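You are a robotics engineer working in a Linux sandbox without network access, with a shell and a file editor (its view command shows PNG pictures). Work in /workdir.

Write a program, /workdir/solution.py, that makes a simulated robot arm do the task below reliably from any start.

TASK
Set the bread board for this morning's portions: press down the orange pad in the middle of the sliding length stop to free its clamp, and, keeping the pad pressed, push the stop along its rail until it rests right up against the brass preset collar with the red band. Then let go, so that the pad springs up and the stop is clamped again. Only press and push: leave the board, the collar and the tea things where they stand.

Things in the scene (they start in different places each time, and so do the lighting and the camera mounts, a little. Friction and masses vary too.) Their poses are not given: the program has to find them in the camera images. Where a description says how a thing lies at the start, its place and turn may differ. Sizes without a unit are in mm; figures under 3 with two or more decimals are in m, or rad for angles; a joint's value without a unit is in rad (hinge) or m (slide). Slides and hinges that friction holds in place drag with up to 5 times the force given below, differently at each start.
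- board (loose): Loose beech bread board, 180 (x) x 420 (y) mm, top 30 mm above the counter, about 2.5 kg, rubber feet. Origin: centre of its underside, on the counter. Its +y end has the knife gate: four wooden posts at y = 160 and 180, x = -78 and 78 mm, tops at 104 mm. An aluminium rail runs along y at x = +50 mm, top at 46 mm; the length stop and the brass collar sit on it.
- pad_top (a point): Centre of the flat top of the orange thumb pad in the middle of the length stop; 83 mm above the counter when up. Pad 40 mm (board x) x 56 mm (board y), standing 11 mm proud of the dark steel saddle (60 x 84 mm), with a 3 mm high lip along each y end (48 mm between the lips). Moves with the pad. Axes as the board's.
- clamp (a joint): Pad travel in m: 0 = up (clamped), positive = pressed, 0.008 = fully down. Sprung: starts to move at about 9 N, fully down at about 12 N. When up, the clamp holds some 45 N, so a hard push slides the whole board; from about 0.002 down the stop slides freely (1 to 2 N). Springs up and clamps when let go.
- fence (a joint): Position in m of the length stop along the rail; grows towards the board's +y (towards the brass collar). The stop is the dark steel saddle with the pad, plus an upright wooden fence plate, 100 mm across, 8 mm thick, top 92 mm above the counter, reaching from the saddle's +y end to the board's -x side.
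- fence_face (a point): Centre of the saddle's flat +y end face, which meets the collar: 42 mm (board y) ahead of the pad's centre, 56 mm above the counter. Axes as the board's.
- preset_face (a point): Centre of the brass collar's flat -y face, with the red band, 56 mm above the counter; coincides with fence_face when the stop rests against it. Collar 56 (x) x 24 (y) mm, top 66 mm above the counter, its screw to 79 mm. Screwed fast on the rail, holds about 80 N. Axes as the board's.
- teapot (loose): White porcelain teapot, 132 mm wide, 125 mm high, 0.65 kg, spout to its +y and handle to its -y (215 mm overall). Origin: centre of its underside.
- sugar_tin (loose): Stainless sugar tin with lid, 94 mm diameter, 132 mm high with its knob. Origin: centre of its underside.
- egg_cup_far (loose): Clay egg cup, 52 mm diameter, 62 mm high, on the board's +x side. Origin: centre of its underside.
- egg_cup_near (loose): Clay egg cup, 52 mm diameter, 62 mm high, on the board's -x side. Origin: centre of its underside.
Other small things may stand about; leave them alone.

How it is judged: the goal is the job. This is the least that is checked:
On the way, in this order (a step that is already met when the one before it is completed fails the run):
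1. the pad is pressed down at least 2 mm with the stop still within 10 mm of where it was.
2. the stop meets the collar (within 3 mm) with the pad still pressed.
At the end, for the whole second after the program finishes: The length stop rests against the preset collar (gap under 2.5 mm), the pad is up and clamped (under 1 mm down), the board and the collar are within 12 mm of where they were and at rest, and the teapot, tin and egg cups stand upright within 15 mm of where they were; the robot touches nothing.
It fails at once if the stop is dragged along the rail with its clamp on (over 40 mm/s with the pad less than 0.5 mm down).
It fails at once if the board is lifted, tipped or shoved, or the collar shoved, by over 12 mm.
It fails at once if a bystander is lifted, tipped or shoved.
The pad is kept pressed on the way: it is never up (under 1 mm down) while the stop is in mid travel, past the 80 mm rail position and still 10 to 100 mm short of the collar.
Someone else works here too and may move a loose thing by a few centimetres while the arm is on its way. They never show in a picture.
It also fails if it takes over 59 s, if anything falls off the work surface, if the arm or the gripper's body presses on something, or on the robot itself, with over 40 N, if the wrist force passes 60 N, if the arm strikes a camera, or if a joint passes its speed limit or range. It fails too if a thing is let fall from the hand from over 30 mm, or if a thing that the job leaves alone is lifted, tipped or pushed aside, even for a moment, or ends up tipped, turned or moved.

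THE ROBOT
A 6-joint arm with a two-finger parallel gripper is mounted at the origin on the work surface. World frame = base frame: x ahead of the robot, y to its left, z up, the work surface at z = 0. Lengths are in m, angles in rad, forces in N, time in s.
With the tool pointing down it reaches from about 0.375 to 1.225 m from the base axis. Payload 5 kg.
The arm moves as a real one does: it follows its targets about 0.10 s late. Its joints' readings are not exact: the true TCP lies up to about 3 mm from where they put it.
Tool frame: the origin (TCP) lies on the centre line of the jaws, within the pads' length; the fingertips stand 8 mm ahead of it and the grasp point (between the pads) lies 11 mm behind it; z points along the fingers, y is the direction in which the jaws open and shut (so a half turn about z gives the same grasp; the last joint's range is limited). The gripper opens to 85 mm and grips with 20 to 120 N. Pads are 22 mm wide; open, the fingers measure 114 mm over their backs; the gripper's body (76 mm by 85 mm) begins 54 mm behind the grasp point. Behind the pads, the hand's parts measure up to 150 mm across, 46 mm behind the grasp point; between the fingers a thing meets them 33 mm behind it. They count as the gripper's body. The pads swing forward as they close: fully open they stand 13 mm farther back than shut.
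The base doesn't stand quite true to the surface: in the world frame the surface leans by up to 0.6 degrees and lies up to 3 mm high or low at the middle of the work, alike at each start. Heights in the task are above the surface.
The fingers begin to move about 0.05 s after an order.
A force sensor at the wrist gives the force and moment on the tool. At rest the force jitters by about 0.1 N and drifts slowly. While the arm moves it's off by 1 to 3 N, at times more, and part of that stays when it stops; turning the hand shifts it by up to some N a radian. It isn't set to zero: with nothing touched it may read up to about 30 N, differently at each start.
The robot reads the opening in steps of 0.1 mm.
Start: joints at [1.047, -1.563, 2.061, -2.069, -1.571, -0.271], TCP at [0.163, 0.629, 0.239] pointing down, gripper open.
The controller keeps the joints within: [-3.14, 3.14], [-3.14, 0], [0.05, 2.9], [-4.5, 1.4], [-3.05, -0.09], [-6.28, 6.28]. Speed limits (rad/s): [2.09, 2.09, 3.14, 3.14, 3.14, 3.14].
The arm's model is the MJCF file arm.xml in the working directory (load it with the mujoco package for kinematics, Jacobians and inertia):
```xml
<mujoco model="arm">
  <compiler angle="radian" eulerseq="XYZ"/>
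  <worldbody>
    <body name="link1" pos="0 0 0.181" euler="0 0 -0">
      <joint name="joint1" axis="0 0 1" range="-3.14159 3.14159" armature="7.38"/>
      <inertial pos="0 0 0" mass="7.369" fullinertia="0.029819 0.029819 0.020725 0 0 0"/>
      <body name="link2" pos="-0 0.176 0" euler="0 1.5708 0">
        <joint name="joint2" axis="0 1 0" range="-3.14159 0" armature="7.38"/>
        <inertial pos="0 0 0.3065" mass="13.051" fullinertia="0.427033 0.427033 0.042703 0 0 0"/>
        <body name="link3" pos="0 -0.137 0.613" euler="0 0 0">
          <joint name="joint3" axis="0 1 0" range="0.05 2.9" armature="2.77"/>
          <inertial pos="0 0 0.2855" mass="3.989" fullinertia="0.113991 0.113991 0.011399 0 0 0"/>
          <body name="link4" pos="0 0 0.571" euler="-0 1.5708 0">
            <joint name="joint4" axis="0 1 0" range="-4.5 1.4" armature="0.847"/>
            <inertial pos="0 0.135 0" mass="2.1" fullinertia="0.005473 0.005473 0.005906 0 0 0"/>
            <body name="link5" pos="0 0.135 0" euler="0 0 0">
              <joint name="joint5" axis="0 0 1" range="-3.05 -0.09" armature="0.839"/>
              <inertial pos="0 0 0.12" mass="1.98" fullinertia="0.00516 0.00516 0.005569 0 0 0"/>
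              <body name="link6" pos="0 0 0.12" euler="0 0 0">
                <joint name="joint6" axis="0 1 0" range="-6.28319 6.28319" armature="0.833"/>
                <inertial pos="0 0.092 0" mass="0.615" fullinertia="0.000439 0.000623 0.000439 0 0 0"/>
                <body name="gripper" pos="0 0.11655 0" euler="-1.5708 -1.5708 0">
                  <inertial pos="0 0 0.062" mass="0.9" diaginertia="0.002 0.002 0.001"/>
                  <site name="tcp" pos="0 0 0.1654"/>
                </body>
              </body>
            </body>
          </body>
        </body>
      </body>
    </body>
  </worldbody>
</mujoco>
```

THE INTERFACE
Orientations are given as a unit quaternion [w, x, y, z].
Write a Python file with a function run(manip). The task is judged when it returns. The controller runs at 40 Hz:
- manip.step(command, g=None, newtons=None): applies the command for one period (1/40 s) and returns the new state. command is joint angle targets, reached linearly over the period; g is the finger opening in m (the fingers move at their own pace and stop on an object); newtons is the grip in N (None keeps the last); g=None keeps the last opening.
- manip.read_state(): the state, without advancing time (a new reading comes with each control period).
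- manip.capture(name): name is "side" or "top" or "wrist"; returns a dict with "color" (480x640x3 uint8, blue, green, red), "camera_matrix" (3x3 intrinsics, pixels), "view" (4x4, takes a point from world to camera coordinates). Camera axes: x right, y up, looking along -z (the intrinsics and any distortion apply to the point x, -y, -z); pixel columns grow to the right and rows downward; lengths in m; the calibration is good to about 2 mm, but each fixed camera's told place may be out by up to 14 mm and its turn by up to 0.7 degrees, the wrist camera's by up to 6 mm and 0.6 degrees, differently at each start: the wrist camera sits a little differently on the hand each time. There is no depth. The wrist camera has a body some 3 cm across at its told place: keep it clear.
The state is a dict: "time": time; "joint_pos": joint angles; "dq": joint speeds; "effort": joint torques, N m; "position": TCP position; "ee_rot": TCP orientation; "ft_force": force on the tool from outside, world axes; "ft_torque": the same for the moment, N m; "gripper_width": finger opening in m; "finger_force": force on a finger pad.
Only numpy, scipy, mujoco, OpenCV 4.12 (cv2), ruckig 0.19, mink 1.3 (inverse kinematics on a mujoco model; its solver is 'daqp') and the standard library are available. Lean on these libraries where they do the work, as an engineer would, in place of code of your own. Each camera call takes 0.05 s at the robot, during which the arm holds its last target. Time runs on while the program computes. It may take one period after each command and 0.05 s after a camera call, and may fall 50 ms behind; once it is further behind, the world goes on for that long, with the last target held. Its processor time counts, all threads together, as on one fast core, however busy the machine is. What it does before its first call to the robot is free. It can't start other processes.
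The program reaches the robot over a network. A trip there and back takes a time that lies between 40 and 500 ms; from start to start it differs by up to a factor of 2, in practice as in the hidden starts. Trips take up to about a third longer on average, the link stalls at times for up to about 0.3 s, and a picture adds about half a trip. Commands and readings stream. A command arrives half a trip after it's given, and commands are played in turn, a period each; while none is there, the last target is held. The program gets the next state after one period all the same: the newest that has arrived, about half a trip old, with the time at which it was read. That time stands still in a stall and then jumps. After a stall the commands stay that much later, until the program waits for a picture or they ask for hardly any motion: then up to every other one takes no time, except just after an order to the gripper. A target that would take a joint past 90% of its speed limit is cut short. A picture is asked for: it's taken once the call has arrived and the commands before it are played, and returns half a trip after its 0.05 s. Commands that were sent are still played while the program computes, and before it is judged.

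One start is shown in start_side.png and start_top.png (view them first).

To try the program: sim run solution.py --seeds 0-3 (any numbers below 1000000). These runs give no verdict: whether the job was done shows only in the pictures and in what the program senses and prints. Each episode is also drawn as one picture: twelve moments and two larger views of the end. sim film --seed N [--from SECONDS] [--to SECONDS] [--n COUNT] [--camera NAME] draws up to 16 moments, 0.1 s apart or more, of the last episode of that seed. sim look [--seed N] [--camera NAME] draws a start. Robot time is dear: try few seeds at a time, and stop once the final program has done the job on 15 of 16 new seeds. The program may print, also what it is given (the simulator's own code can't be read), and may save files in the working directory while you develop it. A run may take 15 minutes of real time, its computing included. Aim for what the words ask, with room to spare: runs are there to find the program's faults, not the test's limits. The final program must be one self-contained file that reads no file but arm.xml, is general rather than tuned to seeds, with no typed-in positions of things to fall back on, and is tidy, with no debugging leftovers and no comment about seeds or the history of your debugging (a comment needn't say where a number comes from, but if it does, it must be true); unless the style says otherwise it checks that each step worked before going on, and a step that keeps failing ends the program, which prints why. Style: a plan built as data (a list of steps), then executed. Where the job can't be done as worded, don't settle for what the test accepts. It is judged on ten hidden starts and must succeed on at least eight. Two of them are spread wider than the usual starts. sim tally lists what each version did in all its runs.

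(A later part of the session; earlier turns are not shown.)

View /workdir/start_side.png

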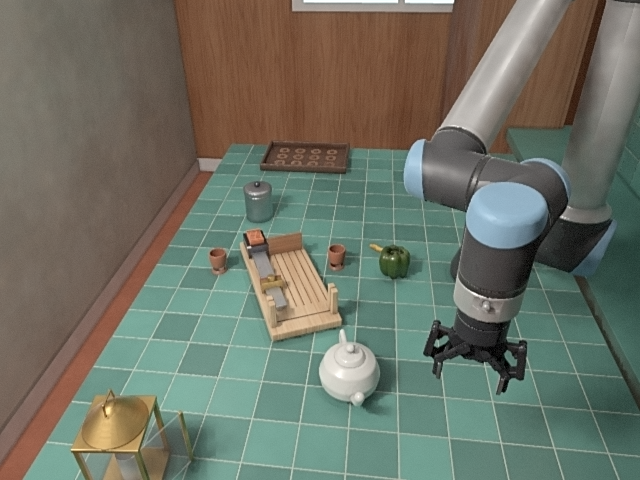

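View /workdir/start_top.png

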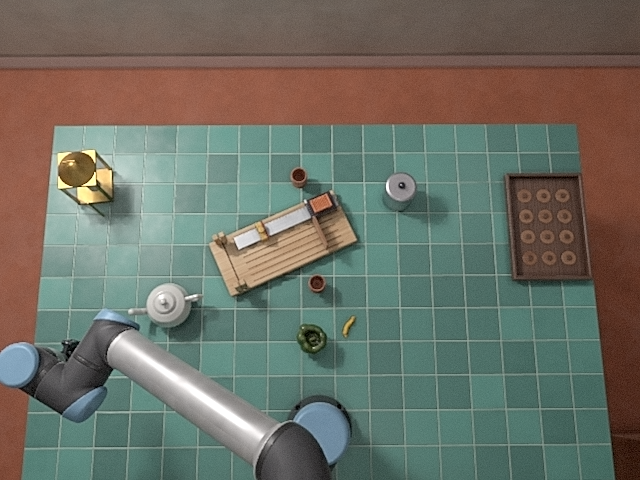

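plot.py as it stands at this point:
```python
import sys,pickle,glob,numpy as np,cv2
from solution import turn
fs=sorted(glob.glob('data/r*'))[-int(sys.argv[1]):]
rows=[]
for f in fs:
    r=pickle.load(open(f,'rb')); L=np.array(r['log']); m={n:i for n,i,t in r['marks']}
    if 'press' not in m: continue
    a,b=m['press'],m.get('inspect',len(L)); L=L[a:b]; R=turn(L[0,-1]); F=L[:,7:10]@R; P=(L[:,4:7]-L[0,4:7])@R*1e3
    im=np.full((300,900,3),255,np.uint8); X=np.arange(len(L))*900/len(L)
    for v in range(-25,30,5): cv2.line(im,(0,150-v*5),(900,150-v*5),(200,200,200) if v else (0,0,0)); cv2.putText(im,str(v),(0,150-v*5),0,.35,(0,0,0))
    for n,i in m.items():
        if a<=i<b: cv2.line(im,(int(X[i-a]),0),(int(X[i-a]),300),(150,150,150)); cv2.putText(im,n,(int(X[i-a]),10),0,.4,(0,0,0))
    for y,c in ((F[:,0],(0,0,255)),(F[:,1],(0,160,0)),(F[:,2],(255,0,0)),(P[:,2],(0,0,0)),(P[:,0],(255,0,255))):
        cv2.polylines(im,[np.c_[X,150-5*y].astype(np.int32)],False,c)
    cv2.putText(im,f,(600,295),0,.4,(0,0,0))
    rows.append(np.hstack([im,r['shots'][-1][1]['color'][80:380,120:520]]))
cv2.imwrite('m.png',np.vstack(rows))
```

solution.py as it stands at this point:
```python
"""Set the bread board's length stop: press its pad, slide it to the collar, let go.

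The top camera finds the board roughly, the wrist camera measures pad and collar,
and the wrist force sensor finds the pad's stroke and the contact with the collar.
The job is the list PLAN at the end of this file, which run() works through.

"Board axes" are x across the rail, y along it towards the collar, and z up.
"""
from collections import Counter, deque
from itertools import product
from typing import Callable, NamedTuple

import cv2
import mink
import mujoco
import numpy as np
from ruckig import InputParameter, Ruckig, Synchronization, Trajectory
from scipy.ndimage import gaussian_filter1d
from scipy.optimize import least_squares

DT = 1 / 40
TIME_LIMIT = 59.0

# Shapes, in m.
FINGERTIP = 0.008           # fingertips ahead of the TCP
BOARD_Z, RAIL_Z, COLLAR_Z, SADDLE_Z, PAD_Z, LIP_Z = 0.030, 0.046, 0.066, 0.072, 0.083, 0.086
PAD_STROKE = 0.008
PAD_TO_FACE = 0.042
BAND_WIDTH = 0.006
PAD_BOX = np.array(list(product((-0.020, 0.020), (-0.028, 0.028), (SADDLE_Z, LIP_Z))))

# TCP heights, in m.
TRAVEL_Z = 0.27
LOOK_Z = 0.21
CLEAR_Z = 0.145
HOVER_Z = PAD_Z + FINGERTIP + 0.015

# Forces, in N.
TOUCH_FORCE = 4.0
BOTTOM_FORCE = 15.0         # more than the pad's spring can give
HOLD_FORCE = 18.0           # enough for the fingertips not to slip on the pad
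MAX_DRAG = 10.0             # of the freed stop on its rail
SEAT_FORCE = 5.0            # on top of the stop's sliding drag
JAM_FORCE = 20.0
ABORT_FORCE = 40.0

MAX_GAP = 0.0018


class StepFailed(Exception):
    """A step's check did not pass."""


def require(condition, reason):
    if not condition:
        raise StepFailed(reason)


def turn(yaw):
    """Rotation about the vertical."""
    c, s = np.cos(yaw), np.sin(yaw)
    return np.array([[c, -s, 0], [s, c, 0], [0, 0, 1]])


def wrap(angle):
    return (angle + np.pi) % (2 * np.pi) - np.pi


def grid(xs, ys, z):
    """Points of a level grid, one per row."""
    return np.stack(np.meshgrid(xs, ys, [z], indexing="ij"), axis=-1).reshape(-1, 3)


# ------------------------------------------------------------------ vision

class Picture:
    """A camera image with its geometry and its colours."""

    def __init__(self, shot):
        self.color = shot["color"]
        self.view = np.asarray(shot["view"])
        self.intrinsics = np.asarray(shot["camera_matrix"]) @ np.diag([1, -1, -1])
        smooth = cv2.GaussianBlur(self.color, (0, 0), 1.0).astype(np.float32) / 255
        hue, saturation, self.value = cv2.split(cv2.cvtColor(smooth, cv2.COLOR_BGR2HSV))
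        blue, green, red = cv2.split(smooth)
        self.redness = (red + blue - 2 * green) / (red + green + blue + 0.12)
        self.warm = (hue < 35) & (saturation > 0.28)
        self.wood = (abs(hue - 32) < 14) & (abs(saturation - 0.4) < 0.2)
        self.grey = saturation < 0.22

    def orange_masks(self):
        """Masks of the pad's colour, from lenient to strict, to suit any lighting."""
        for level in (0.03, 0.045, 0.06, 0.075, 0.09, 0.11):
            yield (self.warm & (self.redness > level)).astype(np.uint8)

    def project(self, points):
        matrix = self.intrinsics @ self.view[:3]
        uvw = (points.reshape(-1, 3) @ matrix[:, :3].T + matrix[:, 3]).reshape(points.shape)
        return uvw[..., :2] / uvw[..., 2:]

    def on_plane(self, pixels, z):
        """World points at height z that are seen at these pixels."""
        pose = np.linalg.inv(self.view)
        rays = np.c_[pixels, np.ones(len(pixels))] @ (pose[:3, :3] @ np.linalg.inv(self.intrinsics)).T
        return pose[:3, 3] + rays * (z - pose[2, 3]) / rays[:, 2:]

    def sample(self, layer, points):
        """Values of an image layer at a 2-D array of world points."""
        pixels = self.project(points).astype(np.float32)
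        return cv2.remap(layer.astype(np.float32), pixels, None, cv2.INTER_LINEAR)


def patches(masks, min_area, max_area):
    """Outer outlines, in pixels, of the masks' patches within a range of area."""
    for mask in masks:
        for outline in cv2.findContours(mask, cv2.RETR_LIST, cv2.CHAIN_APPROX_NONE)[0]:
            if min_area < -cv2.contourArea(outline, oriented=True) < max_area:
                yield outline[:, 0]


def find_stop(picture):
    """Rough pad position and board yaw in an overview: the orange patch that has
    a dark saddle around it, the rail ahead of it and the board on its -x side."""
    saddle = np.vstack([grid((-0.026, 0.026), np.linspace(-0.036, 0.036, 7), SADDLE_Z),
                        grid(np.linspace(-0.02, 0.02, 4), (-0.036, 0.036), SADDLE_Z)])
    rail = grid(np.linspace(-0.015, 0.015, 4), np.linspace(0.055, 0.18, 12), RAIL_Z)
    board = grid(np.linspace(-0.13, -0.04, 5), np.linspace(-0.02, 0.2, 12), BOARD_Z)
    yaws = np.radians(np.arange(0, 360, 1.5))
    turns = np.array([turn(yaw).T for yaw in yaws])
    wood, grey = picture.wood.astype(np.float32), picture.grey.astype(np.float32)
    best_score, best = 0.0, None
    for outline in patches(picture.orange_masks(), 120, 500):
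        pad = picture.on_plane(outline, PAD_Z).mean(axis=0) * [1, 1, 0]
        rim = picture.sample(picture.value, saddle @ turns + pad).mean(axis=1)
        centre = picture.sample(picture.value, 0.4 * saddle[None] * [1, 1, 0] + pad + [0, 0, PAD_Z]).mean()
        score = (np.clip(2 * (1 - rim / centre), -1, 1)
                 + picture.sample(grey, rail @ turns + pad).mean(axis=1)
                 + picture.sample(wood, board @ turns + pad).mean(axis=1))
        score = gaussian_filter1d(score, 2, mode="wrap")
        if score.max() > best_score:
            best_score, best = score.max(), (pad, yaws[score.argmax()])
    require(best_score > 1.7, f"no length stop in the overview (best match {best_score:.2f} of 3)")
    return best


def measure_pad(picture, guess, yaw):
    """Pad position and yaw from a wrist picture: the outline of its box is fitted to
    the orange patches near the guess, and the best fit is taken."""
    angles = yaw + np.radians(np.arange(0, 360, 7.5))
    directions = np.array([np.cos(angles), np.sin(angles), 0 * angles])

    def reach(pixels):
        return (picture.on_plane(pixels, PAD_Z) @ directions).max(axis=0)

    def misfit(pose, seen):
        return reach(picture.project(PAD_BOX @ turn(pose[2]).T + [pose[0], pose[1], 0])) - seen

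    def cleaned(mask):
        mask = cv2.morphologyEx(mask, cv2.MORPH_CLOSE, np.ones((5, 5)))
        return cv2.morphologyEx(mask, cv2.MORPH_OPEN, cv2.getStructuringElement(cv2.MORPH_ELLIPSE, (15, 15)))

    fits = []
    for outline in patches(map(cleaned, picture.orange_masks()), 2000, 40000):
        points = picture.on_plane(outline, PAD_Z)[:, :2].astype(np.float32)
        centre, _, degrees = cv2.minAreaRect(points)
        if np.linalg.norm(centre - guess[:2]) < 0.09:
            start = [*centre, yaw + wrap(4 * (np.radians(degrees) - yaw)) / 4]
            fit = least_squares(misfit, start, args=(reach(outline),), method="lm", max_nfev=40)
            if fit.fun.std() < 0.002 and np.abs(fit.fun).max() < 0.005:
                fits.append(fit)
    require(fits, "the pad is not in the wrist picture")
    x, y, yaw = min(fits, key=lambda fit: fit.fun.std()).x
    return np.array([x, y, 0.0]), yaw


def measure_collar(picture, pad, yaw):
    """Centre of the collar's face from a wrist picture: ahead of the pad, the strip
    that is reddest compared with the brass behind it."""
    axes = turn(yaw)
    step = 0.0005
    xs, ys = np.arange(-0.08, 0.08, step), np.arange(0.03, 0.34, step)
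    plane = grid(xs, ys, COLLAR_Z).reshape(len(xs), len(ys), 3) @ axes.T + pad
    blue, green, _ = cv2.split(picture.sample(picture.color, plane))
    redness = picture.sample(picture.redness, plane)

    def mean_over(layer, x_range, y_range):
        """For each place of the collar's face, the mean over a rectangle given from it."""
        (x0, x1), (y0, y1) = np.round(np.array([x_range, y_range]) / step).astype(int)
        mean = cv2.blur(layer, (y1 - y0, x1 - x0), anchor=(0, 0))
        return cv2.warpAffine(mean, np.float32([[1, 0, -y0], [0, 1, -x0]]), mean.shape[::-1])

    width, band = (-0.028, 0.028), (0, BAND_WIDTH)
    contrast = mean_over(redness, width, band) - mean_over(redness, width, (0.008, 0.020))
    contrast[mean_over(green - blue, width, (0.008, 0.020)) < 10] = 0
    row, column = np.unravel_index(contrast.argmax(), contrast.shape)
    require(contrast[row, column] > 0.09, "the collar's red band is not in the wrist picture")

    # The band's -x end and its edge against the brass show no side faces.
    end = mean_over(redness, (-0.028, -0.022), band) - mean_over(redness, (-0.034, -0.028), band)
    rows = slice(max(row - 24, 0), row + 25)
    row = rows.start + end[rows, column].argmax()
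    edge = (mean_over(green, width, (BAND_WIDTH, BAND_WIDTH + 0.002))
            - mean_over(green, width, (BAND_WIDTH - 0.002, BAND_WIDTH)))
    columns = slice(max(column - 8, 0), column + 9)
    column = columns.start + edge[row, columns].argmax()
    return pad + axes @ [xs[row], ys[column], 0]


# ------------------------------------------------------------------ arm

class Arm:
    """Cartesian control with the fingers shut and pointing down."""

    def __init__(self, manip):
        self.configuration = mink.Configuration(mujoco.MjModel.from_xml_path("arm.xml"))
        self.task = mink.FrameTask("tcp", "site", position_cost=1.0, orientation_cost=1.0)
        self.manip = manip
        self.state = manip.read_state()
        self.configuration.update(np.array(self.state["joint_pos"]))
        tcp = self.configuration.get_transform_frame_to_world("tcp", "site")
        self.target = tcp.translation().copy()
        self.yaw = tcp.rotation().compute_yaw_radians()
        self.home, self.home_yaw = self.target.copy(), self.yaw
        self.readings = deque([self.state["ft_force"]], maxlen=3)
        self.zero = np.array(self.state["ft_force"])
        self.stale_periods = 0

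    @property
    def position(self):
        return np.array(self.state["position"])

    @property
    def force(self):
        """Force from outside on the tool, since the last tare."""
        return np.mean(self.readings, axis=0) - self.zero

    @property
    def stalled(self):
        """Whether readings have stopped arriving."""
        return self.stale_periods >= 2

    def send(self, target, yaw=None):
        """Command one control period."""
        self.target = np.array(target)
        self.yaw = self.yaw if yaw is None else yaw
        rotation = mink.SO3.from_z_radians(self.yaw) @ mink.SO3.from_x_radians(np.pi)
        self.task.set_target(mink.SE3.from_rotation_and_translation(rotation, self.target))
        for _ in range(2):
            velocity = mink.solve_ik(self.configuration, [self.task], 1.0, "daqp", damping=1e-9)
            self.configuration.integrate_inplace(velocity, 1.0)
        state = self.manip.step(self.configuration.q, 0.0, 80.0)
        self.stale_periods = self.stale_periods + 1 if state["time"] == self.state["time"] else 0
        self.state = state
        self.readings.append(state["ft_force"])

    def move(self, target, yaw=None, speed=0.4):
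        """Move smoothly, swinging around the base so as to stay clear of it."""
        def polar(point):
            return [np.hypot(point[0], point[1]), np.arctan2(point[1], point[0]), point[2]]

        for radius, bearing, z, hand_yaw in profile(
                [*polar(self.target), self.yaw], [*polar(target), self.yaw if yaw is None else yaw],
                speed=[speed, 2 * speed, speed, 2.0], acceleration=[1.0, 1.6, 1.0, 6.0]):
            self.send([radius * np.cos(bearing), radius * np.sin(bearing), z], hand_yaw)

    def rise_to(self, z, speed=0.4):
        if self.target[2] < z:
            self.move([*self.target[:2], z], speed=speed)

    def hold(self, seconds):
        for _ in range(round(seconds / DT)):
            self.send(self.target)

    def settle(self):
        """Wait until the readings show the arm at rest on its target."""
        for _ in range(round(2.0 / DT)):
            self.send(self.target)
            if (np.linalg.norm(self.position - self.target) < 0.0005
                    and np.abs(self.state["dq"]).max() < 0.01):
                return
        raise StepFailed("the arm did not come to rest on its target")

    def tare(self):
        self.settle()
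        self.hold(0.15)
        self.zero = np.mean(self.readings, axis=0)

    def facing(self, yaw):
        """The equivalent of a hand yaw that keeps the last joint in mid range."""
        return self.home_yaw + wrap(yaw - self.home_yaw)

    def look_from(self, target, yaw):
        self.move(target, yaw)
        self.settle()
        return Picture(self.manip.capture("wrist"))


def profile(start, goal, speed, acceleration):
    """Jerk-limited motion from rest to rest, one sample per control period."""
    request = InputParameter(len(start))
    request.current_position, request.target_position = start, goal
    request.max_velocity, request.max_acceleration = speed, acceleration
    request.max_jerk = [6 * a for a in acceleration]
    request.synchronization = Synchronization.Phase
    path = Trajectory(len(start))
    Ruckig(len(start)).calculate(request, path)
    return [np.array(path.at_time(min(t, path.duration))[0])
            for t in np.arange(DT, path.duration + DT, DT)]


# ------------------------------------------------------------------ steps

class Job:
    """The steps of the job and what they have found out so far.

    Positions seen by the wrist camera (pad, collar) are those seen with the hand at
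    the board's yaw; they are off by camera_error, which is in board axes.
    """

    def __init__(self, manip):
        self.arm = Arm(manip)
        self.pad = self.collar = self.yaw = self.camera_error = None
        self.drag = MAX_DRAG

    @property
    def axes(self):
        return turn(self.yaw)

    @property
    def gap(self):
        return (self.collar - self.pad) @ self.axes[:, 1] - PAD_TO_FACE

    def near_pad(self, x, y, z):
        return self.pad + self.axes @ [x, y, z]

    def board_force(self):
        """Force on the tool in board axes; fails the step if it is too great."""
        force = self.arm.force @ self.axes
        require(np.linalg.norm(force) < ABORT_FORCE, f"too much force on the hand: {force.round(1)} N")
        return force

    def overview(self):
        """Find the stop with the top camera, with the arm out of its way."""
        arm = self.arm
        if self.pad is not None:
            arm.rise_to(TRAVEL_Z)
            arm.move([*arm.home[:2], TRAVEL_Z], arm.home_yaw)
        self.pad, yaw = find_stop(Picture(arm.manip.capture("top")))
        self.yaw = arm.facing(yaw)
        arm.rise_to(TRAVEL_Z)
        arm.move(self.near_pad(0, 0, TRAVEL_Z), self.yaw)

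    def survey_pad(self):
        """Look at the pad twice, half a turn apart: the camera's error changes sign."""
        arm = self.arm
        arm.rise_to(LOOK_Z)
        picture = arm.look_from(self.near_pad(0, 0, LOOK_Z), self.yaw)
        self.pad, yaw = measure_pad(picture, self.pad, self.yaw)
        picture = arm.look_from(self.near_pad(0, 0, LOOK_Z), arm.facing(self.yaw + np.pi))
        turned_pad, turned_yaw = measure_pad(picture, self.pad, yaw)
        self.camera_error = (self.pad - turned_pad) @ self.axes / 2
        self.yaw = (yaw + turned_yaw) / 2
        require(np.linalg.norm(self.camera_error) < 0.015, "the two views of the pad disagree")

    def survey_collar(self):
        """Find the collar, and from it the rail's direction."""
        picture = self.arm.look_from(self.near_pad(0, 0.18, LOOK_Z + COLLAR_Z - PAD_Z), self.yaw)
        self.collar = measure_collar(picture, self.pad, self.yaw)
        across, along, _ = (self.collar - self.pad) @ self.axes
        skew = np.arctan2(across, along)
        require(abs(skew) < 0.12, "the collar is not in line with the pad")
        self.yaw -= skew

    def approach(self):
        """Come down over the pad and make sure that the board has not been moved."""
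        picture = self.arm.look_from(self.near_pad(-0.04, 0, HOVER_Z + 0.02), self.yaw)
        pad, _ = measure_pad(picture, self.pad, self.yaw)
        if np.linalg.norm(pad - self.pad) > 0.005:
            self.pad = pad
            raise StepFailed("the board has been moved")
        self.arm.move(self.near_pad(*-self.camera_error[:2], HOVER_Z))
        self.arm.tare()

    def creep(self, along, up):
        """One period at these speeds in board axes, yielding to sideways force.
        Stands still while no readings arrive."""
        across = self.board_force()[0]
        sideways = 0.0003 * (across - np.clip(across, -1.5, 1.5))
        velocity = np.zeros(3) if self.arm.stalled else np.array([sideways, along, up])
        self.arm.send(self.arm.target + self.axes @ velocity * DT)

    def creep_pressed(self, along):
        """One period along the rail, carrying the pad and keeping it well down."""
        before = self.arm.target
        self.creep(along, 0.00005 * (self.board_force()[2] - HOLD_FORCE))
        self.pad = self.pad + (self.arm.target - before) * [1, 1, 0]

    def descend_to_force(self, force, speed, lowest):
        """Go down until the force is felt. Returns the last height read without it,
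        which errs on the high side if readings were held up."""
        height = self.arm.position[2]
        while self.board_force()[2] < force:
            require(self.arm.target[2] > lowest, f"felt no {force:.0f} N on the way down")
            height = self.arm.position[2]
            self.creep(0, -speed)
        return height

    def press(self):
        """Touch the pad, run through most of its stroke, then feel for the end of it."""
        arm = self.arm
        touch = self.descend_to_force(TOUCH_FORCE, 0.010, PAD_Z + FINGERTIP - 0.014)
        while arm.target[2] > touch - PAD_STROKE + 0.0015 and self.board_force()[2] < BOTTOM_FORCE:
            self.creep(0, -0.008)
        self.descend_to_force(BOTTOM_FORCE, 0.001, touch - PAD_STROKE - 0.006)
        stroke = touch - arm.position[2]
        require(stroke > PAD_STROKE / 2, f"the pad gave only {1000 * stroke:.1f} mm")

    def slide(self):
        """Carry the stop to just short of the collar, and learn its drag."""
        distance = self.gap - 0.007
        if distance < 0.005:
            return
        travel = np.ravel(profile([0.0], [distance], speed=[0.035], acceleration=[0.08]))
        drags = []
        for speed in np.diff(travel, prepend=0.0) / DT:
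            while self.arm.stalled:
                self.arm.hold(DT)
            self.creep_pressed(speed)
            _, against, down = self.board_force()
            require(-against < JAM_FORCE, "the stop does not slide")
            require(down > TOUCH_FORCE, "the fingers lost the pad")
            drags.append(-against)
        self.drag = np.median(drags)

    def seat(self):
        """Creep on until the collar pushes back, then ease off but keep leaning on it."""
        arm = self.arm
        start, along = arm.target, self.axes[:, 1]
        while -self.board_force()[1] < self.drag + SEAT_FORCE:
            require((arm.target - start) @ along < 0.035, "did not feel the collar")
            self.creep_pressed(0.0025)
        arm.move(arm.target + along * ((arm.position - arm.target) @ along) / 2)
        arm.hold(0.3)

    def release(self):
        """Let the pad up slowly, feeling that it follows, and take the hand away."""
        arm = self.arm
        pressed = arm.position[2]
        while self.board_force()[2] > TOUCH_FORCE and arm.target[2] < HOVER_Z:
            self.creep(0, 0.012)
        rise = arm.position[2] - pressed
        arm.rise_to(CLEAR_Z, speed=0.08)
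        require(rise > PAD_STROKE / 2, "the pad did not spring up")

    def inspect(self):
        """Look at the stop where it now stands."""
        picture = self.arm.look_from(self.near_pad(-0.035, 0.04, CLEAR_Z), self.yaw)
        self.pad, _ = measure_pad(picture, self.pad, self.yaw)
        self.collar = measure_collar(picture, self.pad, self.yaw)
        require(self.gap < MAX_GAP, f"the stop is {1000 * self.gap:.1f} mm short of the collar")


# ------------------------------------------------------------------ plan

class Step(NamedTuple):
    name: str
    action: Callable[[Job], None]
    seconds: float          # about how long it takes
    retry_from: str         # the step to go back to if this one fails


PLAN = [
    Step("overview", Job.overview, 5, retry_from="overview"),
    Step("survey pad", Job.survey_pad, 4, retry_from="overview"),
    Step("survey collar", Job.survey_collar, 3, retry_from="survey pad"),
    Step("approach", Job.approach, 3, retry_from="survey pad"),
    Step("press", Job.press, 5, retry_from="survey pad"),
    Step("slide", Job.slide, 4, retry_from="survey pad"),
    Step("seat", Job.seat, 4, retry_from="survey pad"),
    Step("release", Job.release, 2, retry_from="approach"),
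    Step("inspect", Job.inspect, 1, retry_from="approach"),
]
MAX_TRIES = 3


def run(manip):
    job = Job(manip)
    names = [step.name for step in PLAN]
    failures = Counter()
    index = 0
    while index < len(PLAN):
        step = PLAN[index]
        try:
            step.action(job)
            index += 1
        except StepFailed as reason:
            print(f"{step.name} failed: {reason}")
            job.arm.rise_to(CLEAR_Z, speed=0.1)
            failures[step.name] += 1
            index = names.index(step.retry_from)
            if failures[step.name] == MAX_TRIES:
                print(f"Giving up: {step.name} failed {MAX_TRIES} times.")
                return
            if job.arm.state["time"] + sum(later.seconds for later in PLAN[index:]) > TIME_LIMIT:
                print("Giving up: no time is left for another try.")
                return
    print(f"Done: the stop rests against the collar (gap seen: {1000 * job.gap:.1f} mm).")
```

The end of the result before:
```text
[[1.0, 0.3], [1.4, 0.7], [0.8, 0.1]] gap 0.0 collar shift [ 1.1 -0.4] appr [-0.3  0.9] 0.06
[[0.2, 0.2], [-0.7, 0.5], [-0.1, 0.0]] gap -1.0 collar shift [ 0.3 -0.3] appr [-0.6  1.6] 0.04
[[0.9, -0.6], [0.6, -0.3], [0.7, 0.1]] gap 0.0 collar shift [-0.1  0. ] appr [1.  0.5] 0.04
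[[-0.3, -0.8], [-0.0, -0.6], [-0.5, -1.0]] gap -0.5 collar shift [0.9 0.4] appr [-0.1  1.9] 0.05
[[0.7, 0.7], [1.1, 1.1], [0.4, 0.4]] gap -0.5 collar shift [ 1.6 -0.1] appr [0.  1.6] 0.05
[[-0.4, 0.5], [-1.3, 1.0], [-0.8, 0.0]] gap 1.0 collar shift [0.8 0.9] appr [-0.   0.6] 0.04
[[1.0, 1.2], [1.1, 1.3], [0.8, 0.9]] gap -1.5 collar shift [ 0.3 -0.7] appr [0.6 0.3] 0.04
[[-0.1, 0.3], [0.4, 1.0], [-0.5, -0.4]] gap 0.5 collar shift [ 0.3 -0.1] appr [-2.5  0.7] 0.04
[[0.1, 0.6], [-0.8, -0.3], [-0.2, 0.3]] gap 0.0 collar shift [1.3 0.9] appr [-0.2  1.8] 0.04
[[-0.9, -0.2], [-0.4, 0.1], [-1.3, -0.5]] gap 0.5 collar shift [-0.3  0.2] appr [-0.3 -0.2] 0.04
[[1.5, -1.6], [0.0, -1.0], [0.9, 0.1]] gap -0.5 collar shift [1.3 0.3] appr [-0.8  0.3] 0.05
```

```bash
cd /workdir; sed -i 's/np.linalg.norm(pad - self.pad) > 0.005/np.linalg.norm(pad - self.pad) > 0.007/' solution.py; cat solution.py; cat solution.py wrap.py > dev.py; sim run dev.py --seeds 100-105 | grep -v drawn; python plot.py 6
```

View /workdir/m.png

```text
"""Set the bread board's length stop: press its pad, slide it to the collar, let go.

The top camera finds the board roughly, the wrist camera measures pad and collar,
and the wrist force sensor finds the pad's stroke and the contact with the collar.
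The job is the list PLAN at the end of this file, which run() works through.

"Board axes" are x across the rail, y along it towards the collar, and z up.
"""
from collections import Counter, deque
from itertools import product
from typing import Callable, NamedTuple

import cv2
import mink
import mujoco
import numpy as np
from ruckig import InputParameter, Ruckig, Synchronization, Trajectory
from scipy.ndimage import gaussian_filter1d
from scipy.optimize import least_squares

DT = 1 / 40
TIME_LIMIT = 59.0

# Shapes, in m.
FINGERTIP = 0.008           # fingertips ahead of the TCP
BOARD_Z, RAIL_Z, COLLAR_Z, SADDLE_Z, PAD_Z, LIP_Z = 0.030, 0.046, 0.066, 0.072, 0.083, 0.086
PAD_STROKE = 0.008
PAD_TO_FACE = 0.042
BAND_WIDTH = 0.006
PAD_BOX = np.array(list(product((-0.020, 0.020), (-0.028, 0.028), (SADDLE_Z, LIP_Z))))

# TCP heights, in m.
TRAVEL_Z = 0.27
LOOK_Z = 0.21
CLEAR_Z = 0.145
HOVER_Z = PAD_Z + FINGERTIP + 0.015

# Forces, in N.
TOUCH_FORCE = 4.0
BOTTOM_FORCE = 15.0         # more than the pad's spring can give
HOLD_FORCE = 18.0           # enough for the fingertips not to slip on the pad
MAX_DRAG = 10.0             # of the freed stop on its rail
SEAT_FORCE = 5.0            # on top of the stop's sliding drag
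JAM_FORCE = 20.0
ABORT_FORCE = 40.0

MAX_GAP = 0.0018


class StepFailed(Exception):
    """A step's check did not pass."""


def require(condition, reason):
    if not condition:
        raise StepFailed(reason)


def turn(yaw):
    """Rotation about the vertical."""
    c, s = np.cos(yaw), np.sin(yaw)
    return np.array([[c, -s, 0], [s, c, 0], [0, 0, 1]])


def wrap(angle):
    return (angle + np.pi) % (2 * np.pi) - np.pi


def grid(xs, ys, z):
    """Points of a level grid, one per row."""
    return np.stack(np.meshgrid(xs, ys, [z], indexing="ij"), axis=-1).reshape(-1, 3)


# ------------------------------------------------------------------ vision

class Picture:
    """A camera image with its geometry and its colours."""

    def __init__(self, shot):
        self.color = shot["color"]
        self.view = np.asarray(shot["view"])
        self.intrinsics = np.asarray(shot["camera_matrix"]) @ np.diag([1, -1, -1])
        smooth = cv2.GaussianBlur(self.color, (0, 0), 1.0).astype(np.float32) / 255
        hue, saturation, self.value = cv2.split(cv2.cvtColor(smooth, cv2.COLOR_BGR2HSV))
        blue, green, red = cv2.split(smooth)
        self.redness = (red + blue - 2 * green) / (red + green + blue + 0.12)
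        self.warm = (hue < 35) & (saturation > 0.28)
        self.wood = (abs(hue - 32) < 14) & (abs(saturation - 0.4) < 0.2)
        self.grey = saturation < 0.22

    def orange_masks(self):
        """Masks of the pad's colour, from lenient to strict, to suit any lighting."""
        for level in (0.03, 0.045, 0.06, 0.075, 0.09, 0.11):
            yield (self.warm & (self.redness > level)).astype(np.uint8)

    def project(self, points):
        matrix = self.intrinsics @ self.view[:3]
        uvw = (points.reshape(-1, 3) @ matrix[:, :3].T + matrix[:, 3]).reshape(points.shape)
        return uvw[..., :2] / uvw[..., 2:]

    def on_plane(self, pixels, z):
        """World points at height z that are seen at these pixels."""
        pose = np.linalg.inv(self.view)
        rays = np.c_[pixels, np.ones(len(pixels))] @ (pose[:3, :3] @ np.linalg.inv(self.intrinsics)).T
        return pose[:3, 3] + rays * (z - pose[2, 3]) / rays[:, 2:]

    def sample(self, layer, points):
        """Values of an image layer at a 2-D array of world points."""
        pixels = self.project(points).astype(np.float32)
        return cv2.remap(layer.astype(np.float32), pixels, None, cv2.INTER_LINEAR)


def patches(masks, min_area, max_area):
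    """Outer outlines, in pixels, of the masks' patches within a range of area."""
    for mask in masks:
        for outline in cv2.findContours(mask, cv2.RETR_LIST, cv2.CHAIN_APPROX_NONE)[0]:
            if min_area < -cv2.contourArea(outline, oriented=True) < max_area:
                yield outline[:, 0]


def find_stop(picture):
    """Rough pad position and board yaw in an overview: the orange patch that has
    a dark saddle around it, the rail ahead of it and the board on its -x side."""
    saddle = np.vstack([grid((-0.026, 0.026), np.linspace(-0.036, 0.036, 7), SADDLE_Z),
                        grid(np.linspace(-0.02, 0.02, 4), (-0.036, 0.036), SADDLE_Z)])
    rail = grid(np.linspace(-0.015, 0.015, 4), np.linspace(0.055, 0.18, 12), RAIL_Z)
    board = grid(np.linspace(-0.13, -0.04, 5), np.linspace(-0.02, 0.2, 12), BOARD_Z)
    yaws = np.radians(np.arange(0, 360, 1.5))
    turns = np.array([turn(yaw).T for yaw in yaws])
    wood, grey = picture.wood.astype(np.float32), picture.grey.astype(np.float32)
    best_score, best = 0.0, None
    for outline in patches(picture.orange_masks(), 120, 500):
        pad = picture.on_plane(outline, PAD_Z).mean(axis=0) * [1, 1, 0]
        rim = picture.sample(picture.value, saddle @ turns + pad).mean(axis=1)
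        centre = picture.sample(picture.value, 0.4 * saddle[None] * [1, 1, 0] + pad + [0, 0, PAD_Z]).mean()
        score = (np.clip(2 * (1 - rim / centre), -1, 1)
                 + picture.sample(grey, rail @ turns + pad).mean(axis=1)
                 + picture.sample(wood, board @ turns + pad).mean(axis=1))
        score = gaussian_filter1d(score, 2, mode="wrap")
        if score.max() > best_score:
            best_score, best = score.max(), (pad, yaws[score.argmax()])
    require(best_score > 1.7, f"no length stop in the overview (best match {best_score:.2f} of 3)")
    return best


def measure_pad(picture, guess, yaw):
    """Pad position and yaw from a wrist picture: the outline of its box is fitted to
    the orange patches near the guess, and the best fit is taken."""
    angles = yaw + np.radians(np.arange(0, 360, 7.5))
    directions = np.array([np.cos(angles), np.sin(angles), 0 * angles])

    def reach(pixels):
        return (picture.on_plane(pixels, PAD_Z) @ directions).max(axis=0)

    def misfit(pose, seen):
        return reach(picture.project(PAD_BOX @ turn(pose[2]).T + [pose[0], pose[1], 0])) - seen

    def cleaned(mask):
        mask = cv2.morphologyEx(mask, cv2.MORPH_CLOSE, np.ones((5, 5)))
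        return cv2.morphologyEx(mask, cv2.MORPH_OPEN, cv2.getStructuringElement(cv2.MORPH_ELLIPSE, (15, 15)))

    fits = []
    for outline in patches(map(cleaned, picture.orange_masks()), 2000, 40000):
        points = picture.on_plane(outline, PAD_Z)[:, :2].astype(np.float32)
        centre, _, degrees = cv2.minAreaRect(points)
        if np.linalg.norm(centre - guess[:2]) < 0.09:
            start = [*centre, yaw + wrap(4 * (np.radians(degrees) - yaw)) / 4]
            fit = least_squares(misfit, start, args=(reach(outline),), method="lm", max_nfev=40)
            if fit.fun.std() < 0.002 and np.abs(fit.fun).max() < 0.005:
                fits.append(fit)
    require(fits, "the pad is not in the wrist picture")
    x, y, yaw = min(fits, key=lambda fit: fit.fun.std()).x
    return np.array([x, y, 0.0]), yaw


def measure_collar(picture, pad, yaw):
    """Centre of the collar's face from a wrist picture: ahead of the pad, the strip
    that is reddest compared with the brass behind it."""
    axes = turn(yaw)
    step = 0.0005
    xs, ys = np.arange(-0.08, 0.08, step), np.arange(0.03, 0.34, step)
    plane = grid(xs, ys, COLLAR_Z).reshape(len(xs), len(ys), 3) @ axes.T + pad
    blue, green, _ = cv2.split(picture.sample(picture.color, plane))
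    redness = picture.sample(picture.redness, plane)

    def mean_over(layer, x_range, y_range):
        """For each place of the collar's face, the mean over a rectangle given from it."""
        (x0, x1), (y0, y1) = np.round(np.array([x_range, y_range]) / step).astype(int)
        mean = cv2.blur(layer, (y1 - y0, x1 - x0), anchor=(0, 0))
        return cv2.warpAffine(mean, np.float32([[1, 0, -y0], [0, 1, -x0]]), mean.shape[::-1])

    width, band = (-0.028, 0.028), (0, BAND_WIDTH)
    contrast = mean_over(redness, width, band) - mean_over(redness, width, (0.008, 0.020))
    contrast[mean_over(green - blue, width, (0.008, 0.020)) < 10] = 0
    row, column = np.unravel_index(contrast.argmax(), contrast.shape)
    require(contrast[row, column] > 0.09, "the collar's red band is not in the wrist picture")

    # The band's -x end and its edge against the brass show no side faces.
    end = mean_over(redness, (-0.028, -0.022), band) - mean_over(redness, (-0.034, -0.028), band)
    rows = slice(max(row - 24, 0), row + 25)
    row = rows.start + end[rows, column].argmax()
    edge = (mean_over(green, width, (BAND_WIDTH, BAND_WIDTH + 0.002))
            - mean_over(green, width, (BAND_WIDTH - 0.002, BAND_WIDTH)))
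    columns = slice(max(column - 8, 0), column + 9)
    column = columns.start + edge[row, columns].argmax()
    return pad + axes @ [xs[row], ys[column], 0]


# ------------------------------------------------------------------ arm

class Arm:
    """Cartesian control with the fingers shut and pointing down."""

    def __init__(self, manip):
        self.configuration = mink.Configuration(mujoco.MjModel.from_xml_path("arm.xml"))
        self.task = mink.FrameTask("tcp", "site", position_cost=1.0, orientation_cost=1.0)
        self.manip = manip
        self.state = manip.read_state()
        self.configuration.update(np.array(self.state["joint_pos"]))
        tcp = self.configuration.get_transform_frame_to_world("tcp", "site")
        self.target = tcp.translation().copy()
        self.yaw = tcp.rotation().compute_yaw_radians()
        self.home, self.home_yaw = self.target.copy(), self.yaw
        self.readings = deque([self.state["ft_force"]], maxlen=3)
        self.zero = np.array(self.state["ft_force"])
        self.stale_periods = 0

    @property
    def position(self):
        return np.array(self.state["position"])

    @property
    def force(self):
        """Force from outside on the tool, since the last tare."""
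        return np.mean(self.readings, axis=0) - self.zero

    @property
    def stalled(self):
        """Whether readings have stopped arriving."""
        return self.stale_periods >= 2

    def send(self, target, yaw=None):
        """Command one control period."""
        self.target = np.array(target)
        self.yaw = self.yaw if yaw is None else yaw
        rotation = mink.SO3.from_z_radians(self.yaw) @ mink.SO3.from_x_radians(np.pi)
        self.task.set_target(mink.SE3.from_rotation_and_translation(rotation, self.target))
        for _ in range(2):
            velocity = mink.solve_ik(self.configuration, [self.task], 1.0, "daqp", damping=1e-9)
            self.configuration.integrate_inplace(velocity, 1.0)
        state = self.manip.step(self.configuration.q, 0.0, 80.0)
        self.stale_periods = self.stale_periods + 1 if state["time"] == self.state["time"] else 0
        self.state = state
        self.readings.append(state["ft_force"])

    def move(self, target, yaw=None, speed=0.4):
        """Move smoothly, swinging around the base so as to stay clear of it."""
        def polar(point):
            return [np.hypot(point[0], point[1]), np.arctan2(point[1], point[0]), point[2]]

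        for radius, bearing, z, hand_yaw in profile(
                [*polar(self.target), self.yaw], [*polar(target), self.yaw if yaw is None else yaw],
                speed=[speed, 2 * speed, speed, 2.0], acceleration=[1.0, 1.6, 1.0, 6.0]):
            self.send([radius * np.cos(bearing), radius * np.sin(bearing), z], hand_yaw)

    def rise_to(self, z, speed=0.4):
        if self.target[2] < z:
            self.move([*self.target[:2], z], speed=speed)

    def hold(self, seconds):
        for _ in range(round(seconds / DT)):
            self.send(self.target)

    def settle(self):
        """Wait until the readings show the arm at rest on its target."""
        for _ in range(round(2.0 / DT)):
            self.send(self.target)
            if (np.linalg.norm(self.position - self.target) < 0.0005
                    and np.abs(self.state["dq"]).max() < 0.01):
                return
        raise StepFailed("the arm did not come to rest on its target")

    def tare(self):
        self.settle()
        self.hold(0.15)
        self.zero = np.mean(self.readings, axis=0)

    def facing(self, yaw):
        """The equivalent of a hand yaw that keeps the last joint in mid range."""
        return self.home_yaw + wrap(yaw - self.home_yaw)

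    def look_from(self, target, yaw):
        self.move(target, yaw)
        self.settle()
        return Picture(self.manip.capture("wrist"))


def profile(start, goal, speed, acceleration):
    """Jerk-limited motion from rest to rest, one sample per control period."""
    request = InputParameter(len(start))
    request.current_position, request.target_position = start, goal
    request.max_velocity, request.max_acceleration = speed, acceleration
    request.max_jerk = [6 * a for a in acceleration]
    request.synchronization = Synchronization.Phase
    path = Trajectory(len(start))
    Ruckig(len(start)).calculate(request, path)
    return [np.array(path.at_time(min(t, path.duration))[0])
            for t in np.arange(DT, path.duration + DT, DT)]


# ------------------------------------------------------------------ steps

class Job:
    """The steps of the job and what they have found out so far.

    Positions seen by the wrist camera (pad, collar) are those seen with the hand at
    the board's yaw; they are off by camera_error, which is in board axes.
    """

    def __init__(self, manip):
        self.arm = Arm(manip)
        self.pad = self.collar = self.yaw = self.camera_error = None
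        self.drag = MAX_DRAG

    @property
    def axes(self):
        return turn(self.yaw)

    @property
    def gap(self):
        return (self.collar - self.pad) @ self.axes[:, 1] - PAD_TO_FACE

    def near_pad(self, x, y, z):
        return self.pad + self.axes @ [x, y, z]

    def board_force(self):
        """Force on the tool in board axes; fails the step if it is too great."""
        force = self.arm.force @ self.axes
        require(np.linalg.norm(force) < ABORT_FORCE, f"too much force on the hand: {force.round(1)} N")
        return force

    def overview(self):
        """Find the stop with the top camera, with the arm out of its way."""
        arm = self.arm
        if self.pad is not None:
            arm.rise_to(TRAVEL_Z)
            arm.move([*arm.home[:2], TRAVEL_Z], arm.home_yaw)
        self.pad, yaw = find_stop(Picture(arm.manip.capture("top")))
        self.yaw = arm.facing(yaw)
        arm.rise_to(TRAVEL_Z)
        arm.move(self.near_pad(0, 0, TRAVEL_Z), self.yaw)

    def survey_pad(self):
        """Look at the pad twice, half a turn apart: the camera's error changes sign."""
        arm = self.arm
        arm.rise_to(LOOK_Z)
        picture = arm.look_from(self.near_pad(0, 0, LOOK_Z), self.yaw)
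        self.pad, yaw = measure_pad(picture, self.pad, self.yaw)
        picture = arm.look_from(self.near_pad(0, 0, LOOK_Z), arm.facing(self.yaw + np.pi))
        turned_pad, turned_yaw = measure_pad(picture, self.pad, yaw)
        self.camera_error = (self.pad - turned_pad) @ self.axes / 2
        self.yaw = (yaw + turned_yaw) / 2
        require(np.linalg.norm(self.camera_error) < 0.015, "the two views of the pad disagree")

    def survey_collar(self):
        """Find the collar, and from it the rail's direction."""
        picture = self.arm.look_from(self.near_pad(0, 0.18, LOOK_Z + COLLAR_Z - PAD_Z), self.yaw)
        self.collar = measure_collar(picture, self.pad, self.yaw)
        across, along, _ = (self.collar - self.pad) @ self.axes
        skew = np.arctan2(across, along)
        require(abs(skew) < 0.12, "the collar is not in line with the pad")
        self.yaw -= skew

    def approach(self):
        """Come down over the pad and make sure that the board has not been moved."""
        picture = self.arm.look_from(self.near_pad(-0.04, 0, HOVER_Z + 0.02), self.yaw)
        pad, _ = measure_pad(picture, self.pad, self.yaw)
        if np.linalg.norm(pad - self.pad) > 0.007:
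            self.pad = pad
            raise StepFailed("the board has been moved")
        self.arm.move(self.near_pad(*-self.camera_error[:2], HOVER_Z))
        self.arm.tare()

    def creep(self, along, up):
        """One period at these speeds in board axes, yielding to sideways force.
        Stands still while no readings arrive."""
        across = self.board_force()[0]
        sideways = 0.0003 * (across - np.clip(across, -1.5, 1.5))
        velocity = np.zeros(3) if self.arm.stalled else np.array([sideways, along, up])
        self.arm.send(self.arm.target + self.axes @ velocity * DT)

    def creep_pressed(self, along):
        """One period along the rail, carrying the pad and keeping it well down."""
        before = self.arm.target
        self.creep(along, 0.00005 * (self.board_force()[2] - HOLD_FORCE))
        self.pad = self.pad + (self.arm.target - before) * [1, 1, 0]

    def descend_to_force(self, force, speed, lowest):
        """Go down until the force is felt. Returns the last height read without it,
        which errs on the high side if readings were held up."""
        height = self.arm.position[2]
        while self.board_force()[2] < force:
            require(self.arm.target[2] > lowest, f"felt no {force:.0f} N on the way down")
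            height = self.arm.position[2]
            self.creep(0, -speed)
        return height

    def press(self):
        """Touch the pad, run through most of its stroke, then feel for the end of it."""
        arm = self.arm
        touch = self.descend_to_force(TOUCH_FORCE, 0.010, PAD_Z + FINGERTIP - 0.014)
        while arm.target[2] > touch - PAD_STROKE + 0.0015 and self.board_force()[2] < BOTTOM_FORCE:
            self.creep(0, -0.008)
        self.descend_to_force(BOTTOM_FORCE, 0.001, touch - PAD_STROKE - 0.006)
        stroke = touch - arm.position[2]
        require(stroke > PAD_STROKE / 2, f"the pad gave only {1000 * stroke:.1f} mm")

    def slide(self):
        """Carry the stop to just short of the collar, and learn its drag."""
        distance = self.gap - 0.007
        if distance < 0.005:
            return
        travel = np.ravel(profile([0.0], [distance], speed=[0.035], acceleration=[0.08]))
        drags = []
        for speed in np.diff(travel, prepend=0.0) / DT:
            while self.arm.stalled:
                self.arm.hold(DT)
            self.creep_pressed(speed)
            _, against, down = self.board_force()
            require(-against < JAM_FORCE, "the stop does not slide")
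            require(down > TOUCH_FORCE, "the fingers lost the pad")
            drags.append(-against)
        self.drag = np.median(drags)

    def seat(self):
        """Creep on until the collar pushes back, then ease off but keep leaning on it."""
        arm = self.arm
        start, along = arm.target, self.axes[:, 1]
        while -self.board_force()[1] < self.drag + SEAT_FORCE:
            require((arm.target - start) @ along < 0.035, "did not feel the collar")
            self.creep_pressed(0.0025)
        arm.move(arm.target + along * ((arm.position - arm.target) @ along) / 2)
        arm.hold(0.3)

    def release(self):
        """Let the pad up slowly, feeling that it follows, and take the hand away."""
        arm = self.arm
        pressed = arm.position[2]
        while self.board_force()[2] > TOUCH_FORCE and arm.target[2] < HOVER_Z:
            self.creep(0, 0.012)
        rise = arm.position[2] - pressed
        arm.rise_to(CLEAR_Z, speed=0.08)
        require(rise > PAD_STROKE / 2, "the pad did not spring up")

    def inspect(self):
        """Look at the stop where it now stands."""
        picture = self.arm.look_from(self.near_pad(-0.035, 0.04, CLEAR_Z), self.yaw)
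        self.pad, _ = measure_pad(picture, self.pad, self.yaw)
        self.collar = measure_collar(picture, self.pad, self.yaw)
        require(self.gap < MAX_GAP, f"the stop is {1000 * self.gap:.1f} mm short of the collar")


# ------------------------------------------------------------------ plan

class Step(NamedTuple):
    name: str
    action: Callable[[Job], None]
    seconds: float          # about how long it takes
    retry_from: str         # the step to go back to if this one fails


PLAN = [
    Step("overview", Job.overview, 5, retry_from="overview"),
    Step("survey pad", Job.survey_pad, 4, retry_from="overview"),
    Step("survey collar", Job.survey_collar, 3, retry_from="survey pad"),
    Step("approach", Job.approach, 3, retry_from="survey pad"),
    Step("press", Job.press, 5, retry_from="survey pad"),
    Step("slide", Job.slide, 4, retry_from="survey pad"),
    Step("seat", Job.seat, 4, retry_from="survey pad"),
    Step("release", Job.release, 2, retry_from="approach"),
    Step("inspect", Job.inspect, 1, retry_from="approach"),
]
MAX_TRIES = 3


def run(manip):
    job = Job(manip)
    names = [step.name for step in PLAN]
    failures = Counter()
    index = 0
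    while index < len(PLAN):
        step = PLAN[index]
        try:
            step.action(job)
            index += 1
        except StepFailed as reason:
            print(f"{step.name} failed: {reason}")
            job.arm.rise_to(CLEAR_Z, speed=0.1)
            failures[step.name] += 1
            index = names.index(step.retry_from)
            if failures[step.name] == MAX_TRIES:
                print(f"Giving up: {step.name} failed {MAX_TRIES} times.")
                return
            if job.arm.state["time"] + sum(later.seconds for later in PLAN[index:]) > TIME_LIMIT:
                print("Giving up: no time is left for another try.")
                return
    print(f"Done: the stop rests against the collar (gap seen: {1000 * job.gap:.1f} mm).")
seed 100: ran (28.77 s, 0.07 s of it while the program computed)
  peaks (forces smoothed over 0.04 s; joint_speed as a share of its limit): {'wrist_N': 31.33, 'joint_speed': 0.7}
  printed:
    pad [0.544 0.043 0.   ] yaw 3.56 gap 119.0 camerr [-2.9 -0.7  0. ]
    Done: the stop rests against the collar (gap seen: 0.0 mm).
    overview@0.0 survey pad@3.1 survey collar@7.0 approach@9.8 press@12.9 slide@16.9 seat@20.7 release@24.1 inspect@26.0
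    data/r219830653.pkl
seed 101: ran (30.12 s, 0.07 s of it while the program computed)
  peaks (forces smoothed over 0.04 s; joint_speed as a share of its limit): {'wrist_N': 22.18, 'joint_speed': 0.69}
  printed:
    pad [0.633 0.198 0.   ] yaw 2.404 gap 185.5 camerr [-2.2 -1.4  0. ]
    Done: the stop rests against the collar (gap seen: 0.5 mm).
    overview@0.0 survey pad@2.8 survey collar@6.4 approach@9.1 press@11.9 slide@15.8 seat@21.6 release@25.6 inspect@27.5
    data/r219832578.pkl
seed 102: ran (28.44 s)
  peaks (forces smoothed over 0.04 s; joint_speed as a share of its limit): {'wrist_N': 23.74, 'joint_speed': 0.72}
  printed:
    pad [ 0.452 -0.085  0.   ] yaw -0.186 gap 120.0 camerr [ 4.3 -0.6  0. ]
    Done: the stop rests against the collar (gap seen: -1.5 mm).
    overview@0.0 survey pad@3.2 survey collar@7.1 approach@9.7 press@12.7 slide@16.3 seat@20.1 release@24.1 inspect@25.9
    data/r219829443.pkl
seed 103: ran (26.81 s, 0.05 s of it while the program computed)
  peaks (forces smoothed over 0.04 s; joint_speed as a share of its limit): {'wrist_N': 26.44, 'joint_speed': 0.77}
  printed:
    pad [0.543 0.149 0.   ] yaw 3.328 gap 75.0 camerr [-2.  -3.6  0. ]
    Done: the stop rests against the collar (gap seen: -2.0 mm).
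    overview@0.0 survey pad@2.7 survey collar@6.7 approach@9.4 press@12.2 slide@16.0 seat@18.7 release@22.5 inspect@24.3
    data/r219826562.pkl
seed 104: ran (29.91 s)
  peaks (forces smoothed over 0.04 s; joint_speed as a share of its limit): {'wrist_N': 26.78, 'joint_speed': 0.7}
  printed:
    pad [ 0.498 -0.039  0.   ] yaw -0.454 gap 164.5 camerr [-2.1  0.1  0. ]
    Done: the stop rests against the collar (gap seen: 0.0 mm).
    overview@0.0 survey pad@3.2 survey collar@6.9 approach@9.8 press@12.8 slide@16.7 seat@21.9 release@25.4 inspect@27.2
    data/r219872697.pkl
seed 105: ran (28.75 s)
  peaks (forces smoothed over 0.04 s; joint_speed as a share of its limit): {'wrist_N': 23.46, 'joint_speed': 0.67}
  printed:
    pad [0.682 0.021 0.   ] yaw 0.839 gap 109.5 camerr [ 2.2 -5.9  0. ]
    Done: the stop rests against the collar (gap seen: 0.5 mm).
    overview@0.0 survey pad@3.0 survey collar@6.6 approach@9.3 press@12.2 slide@16.1 seat@19.7 release@24.4 inspect@26.2
    data/r219873303.pkl
6 run
```

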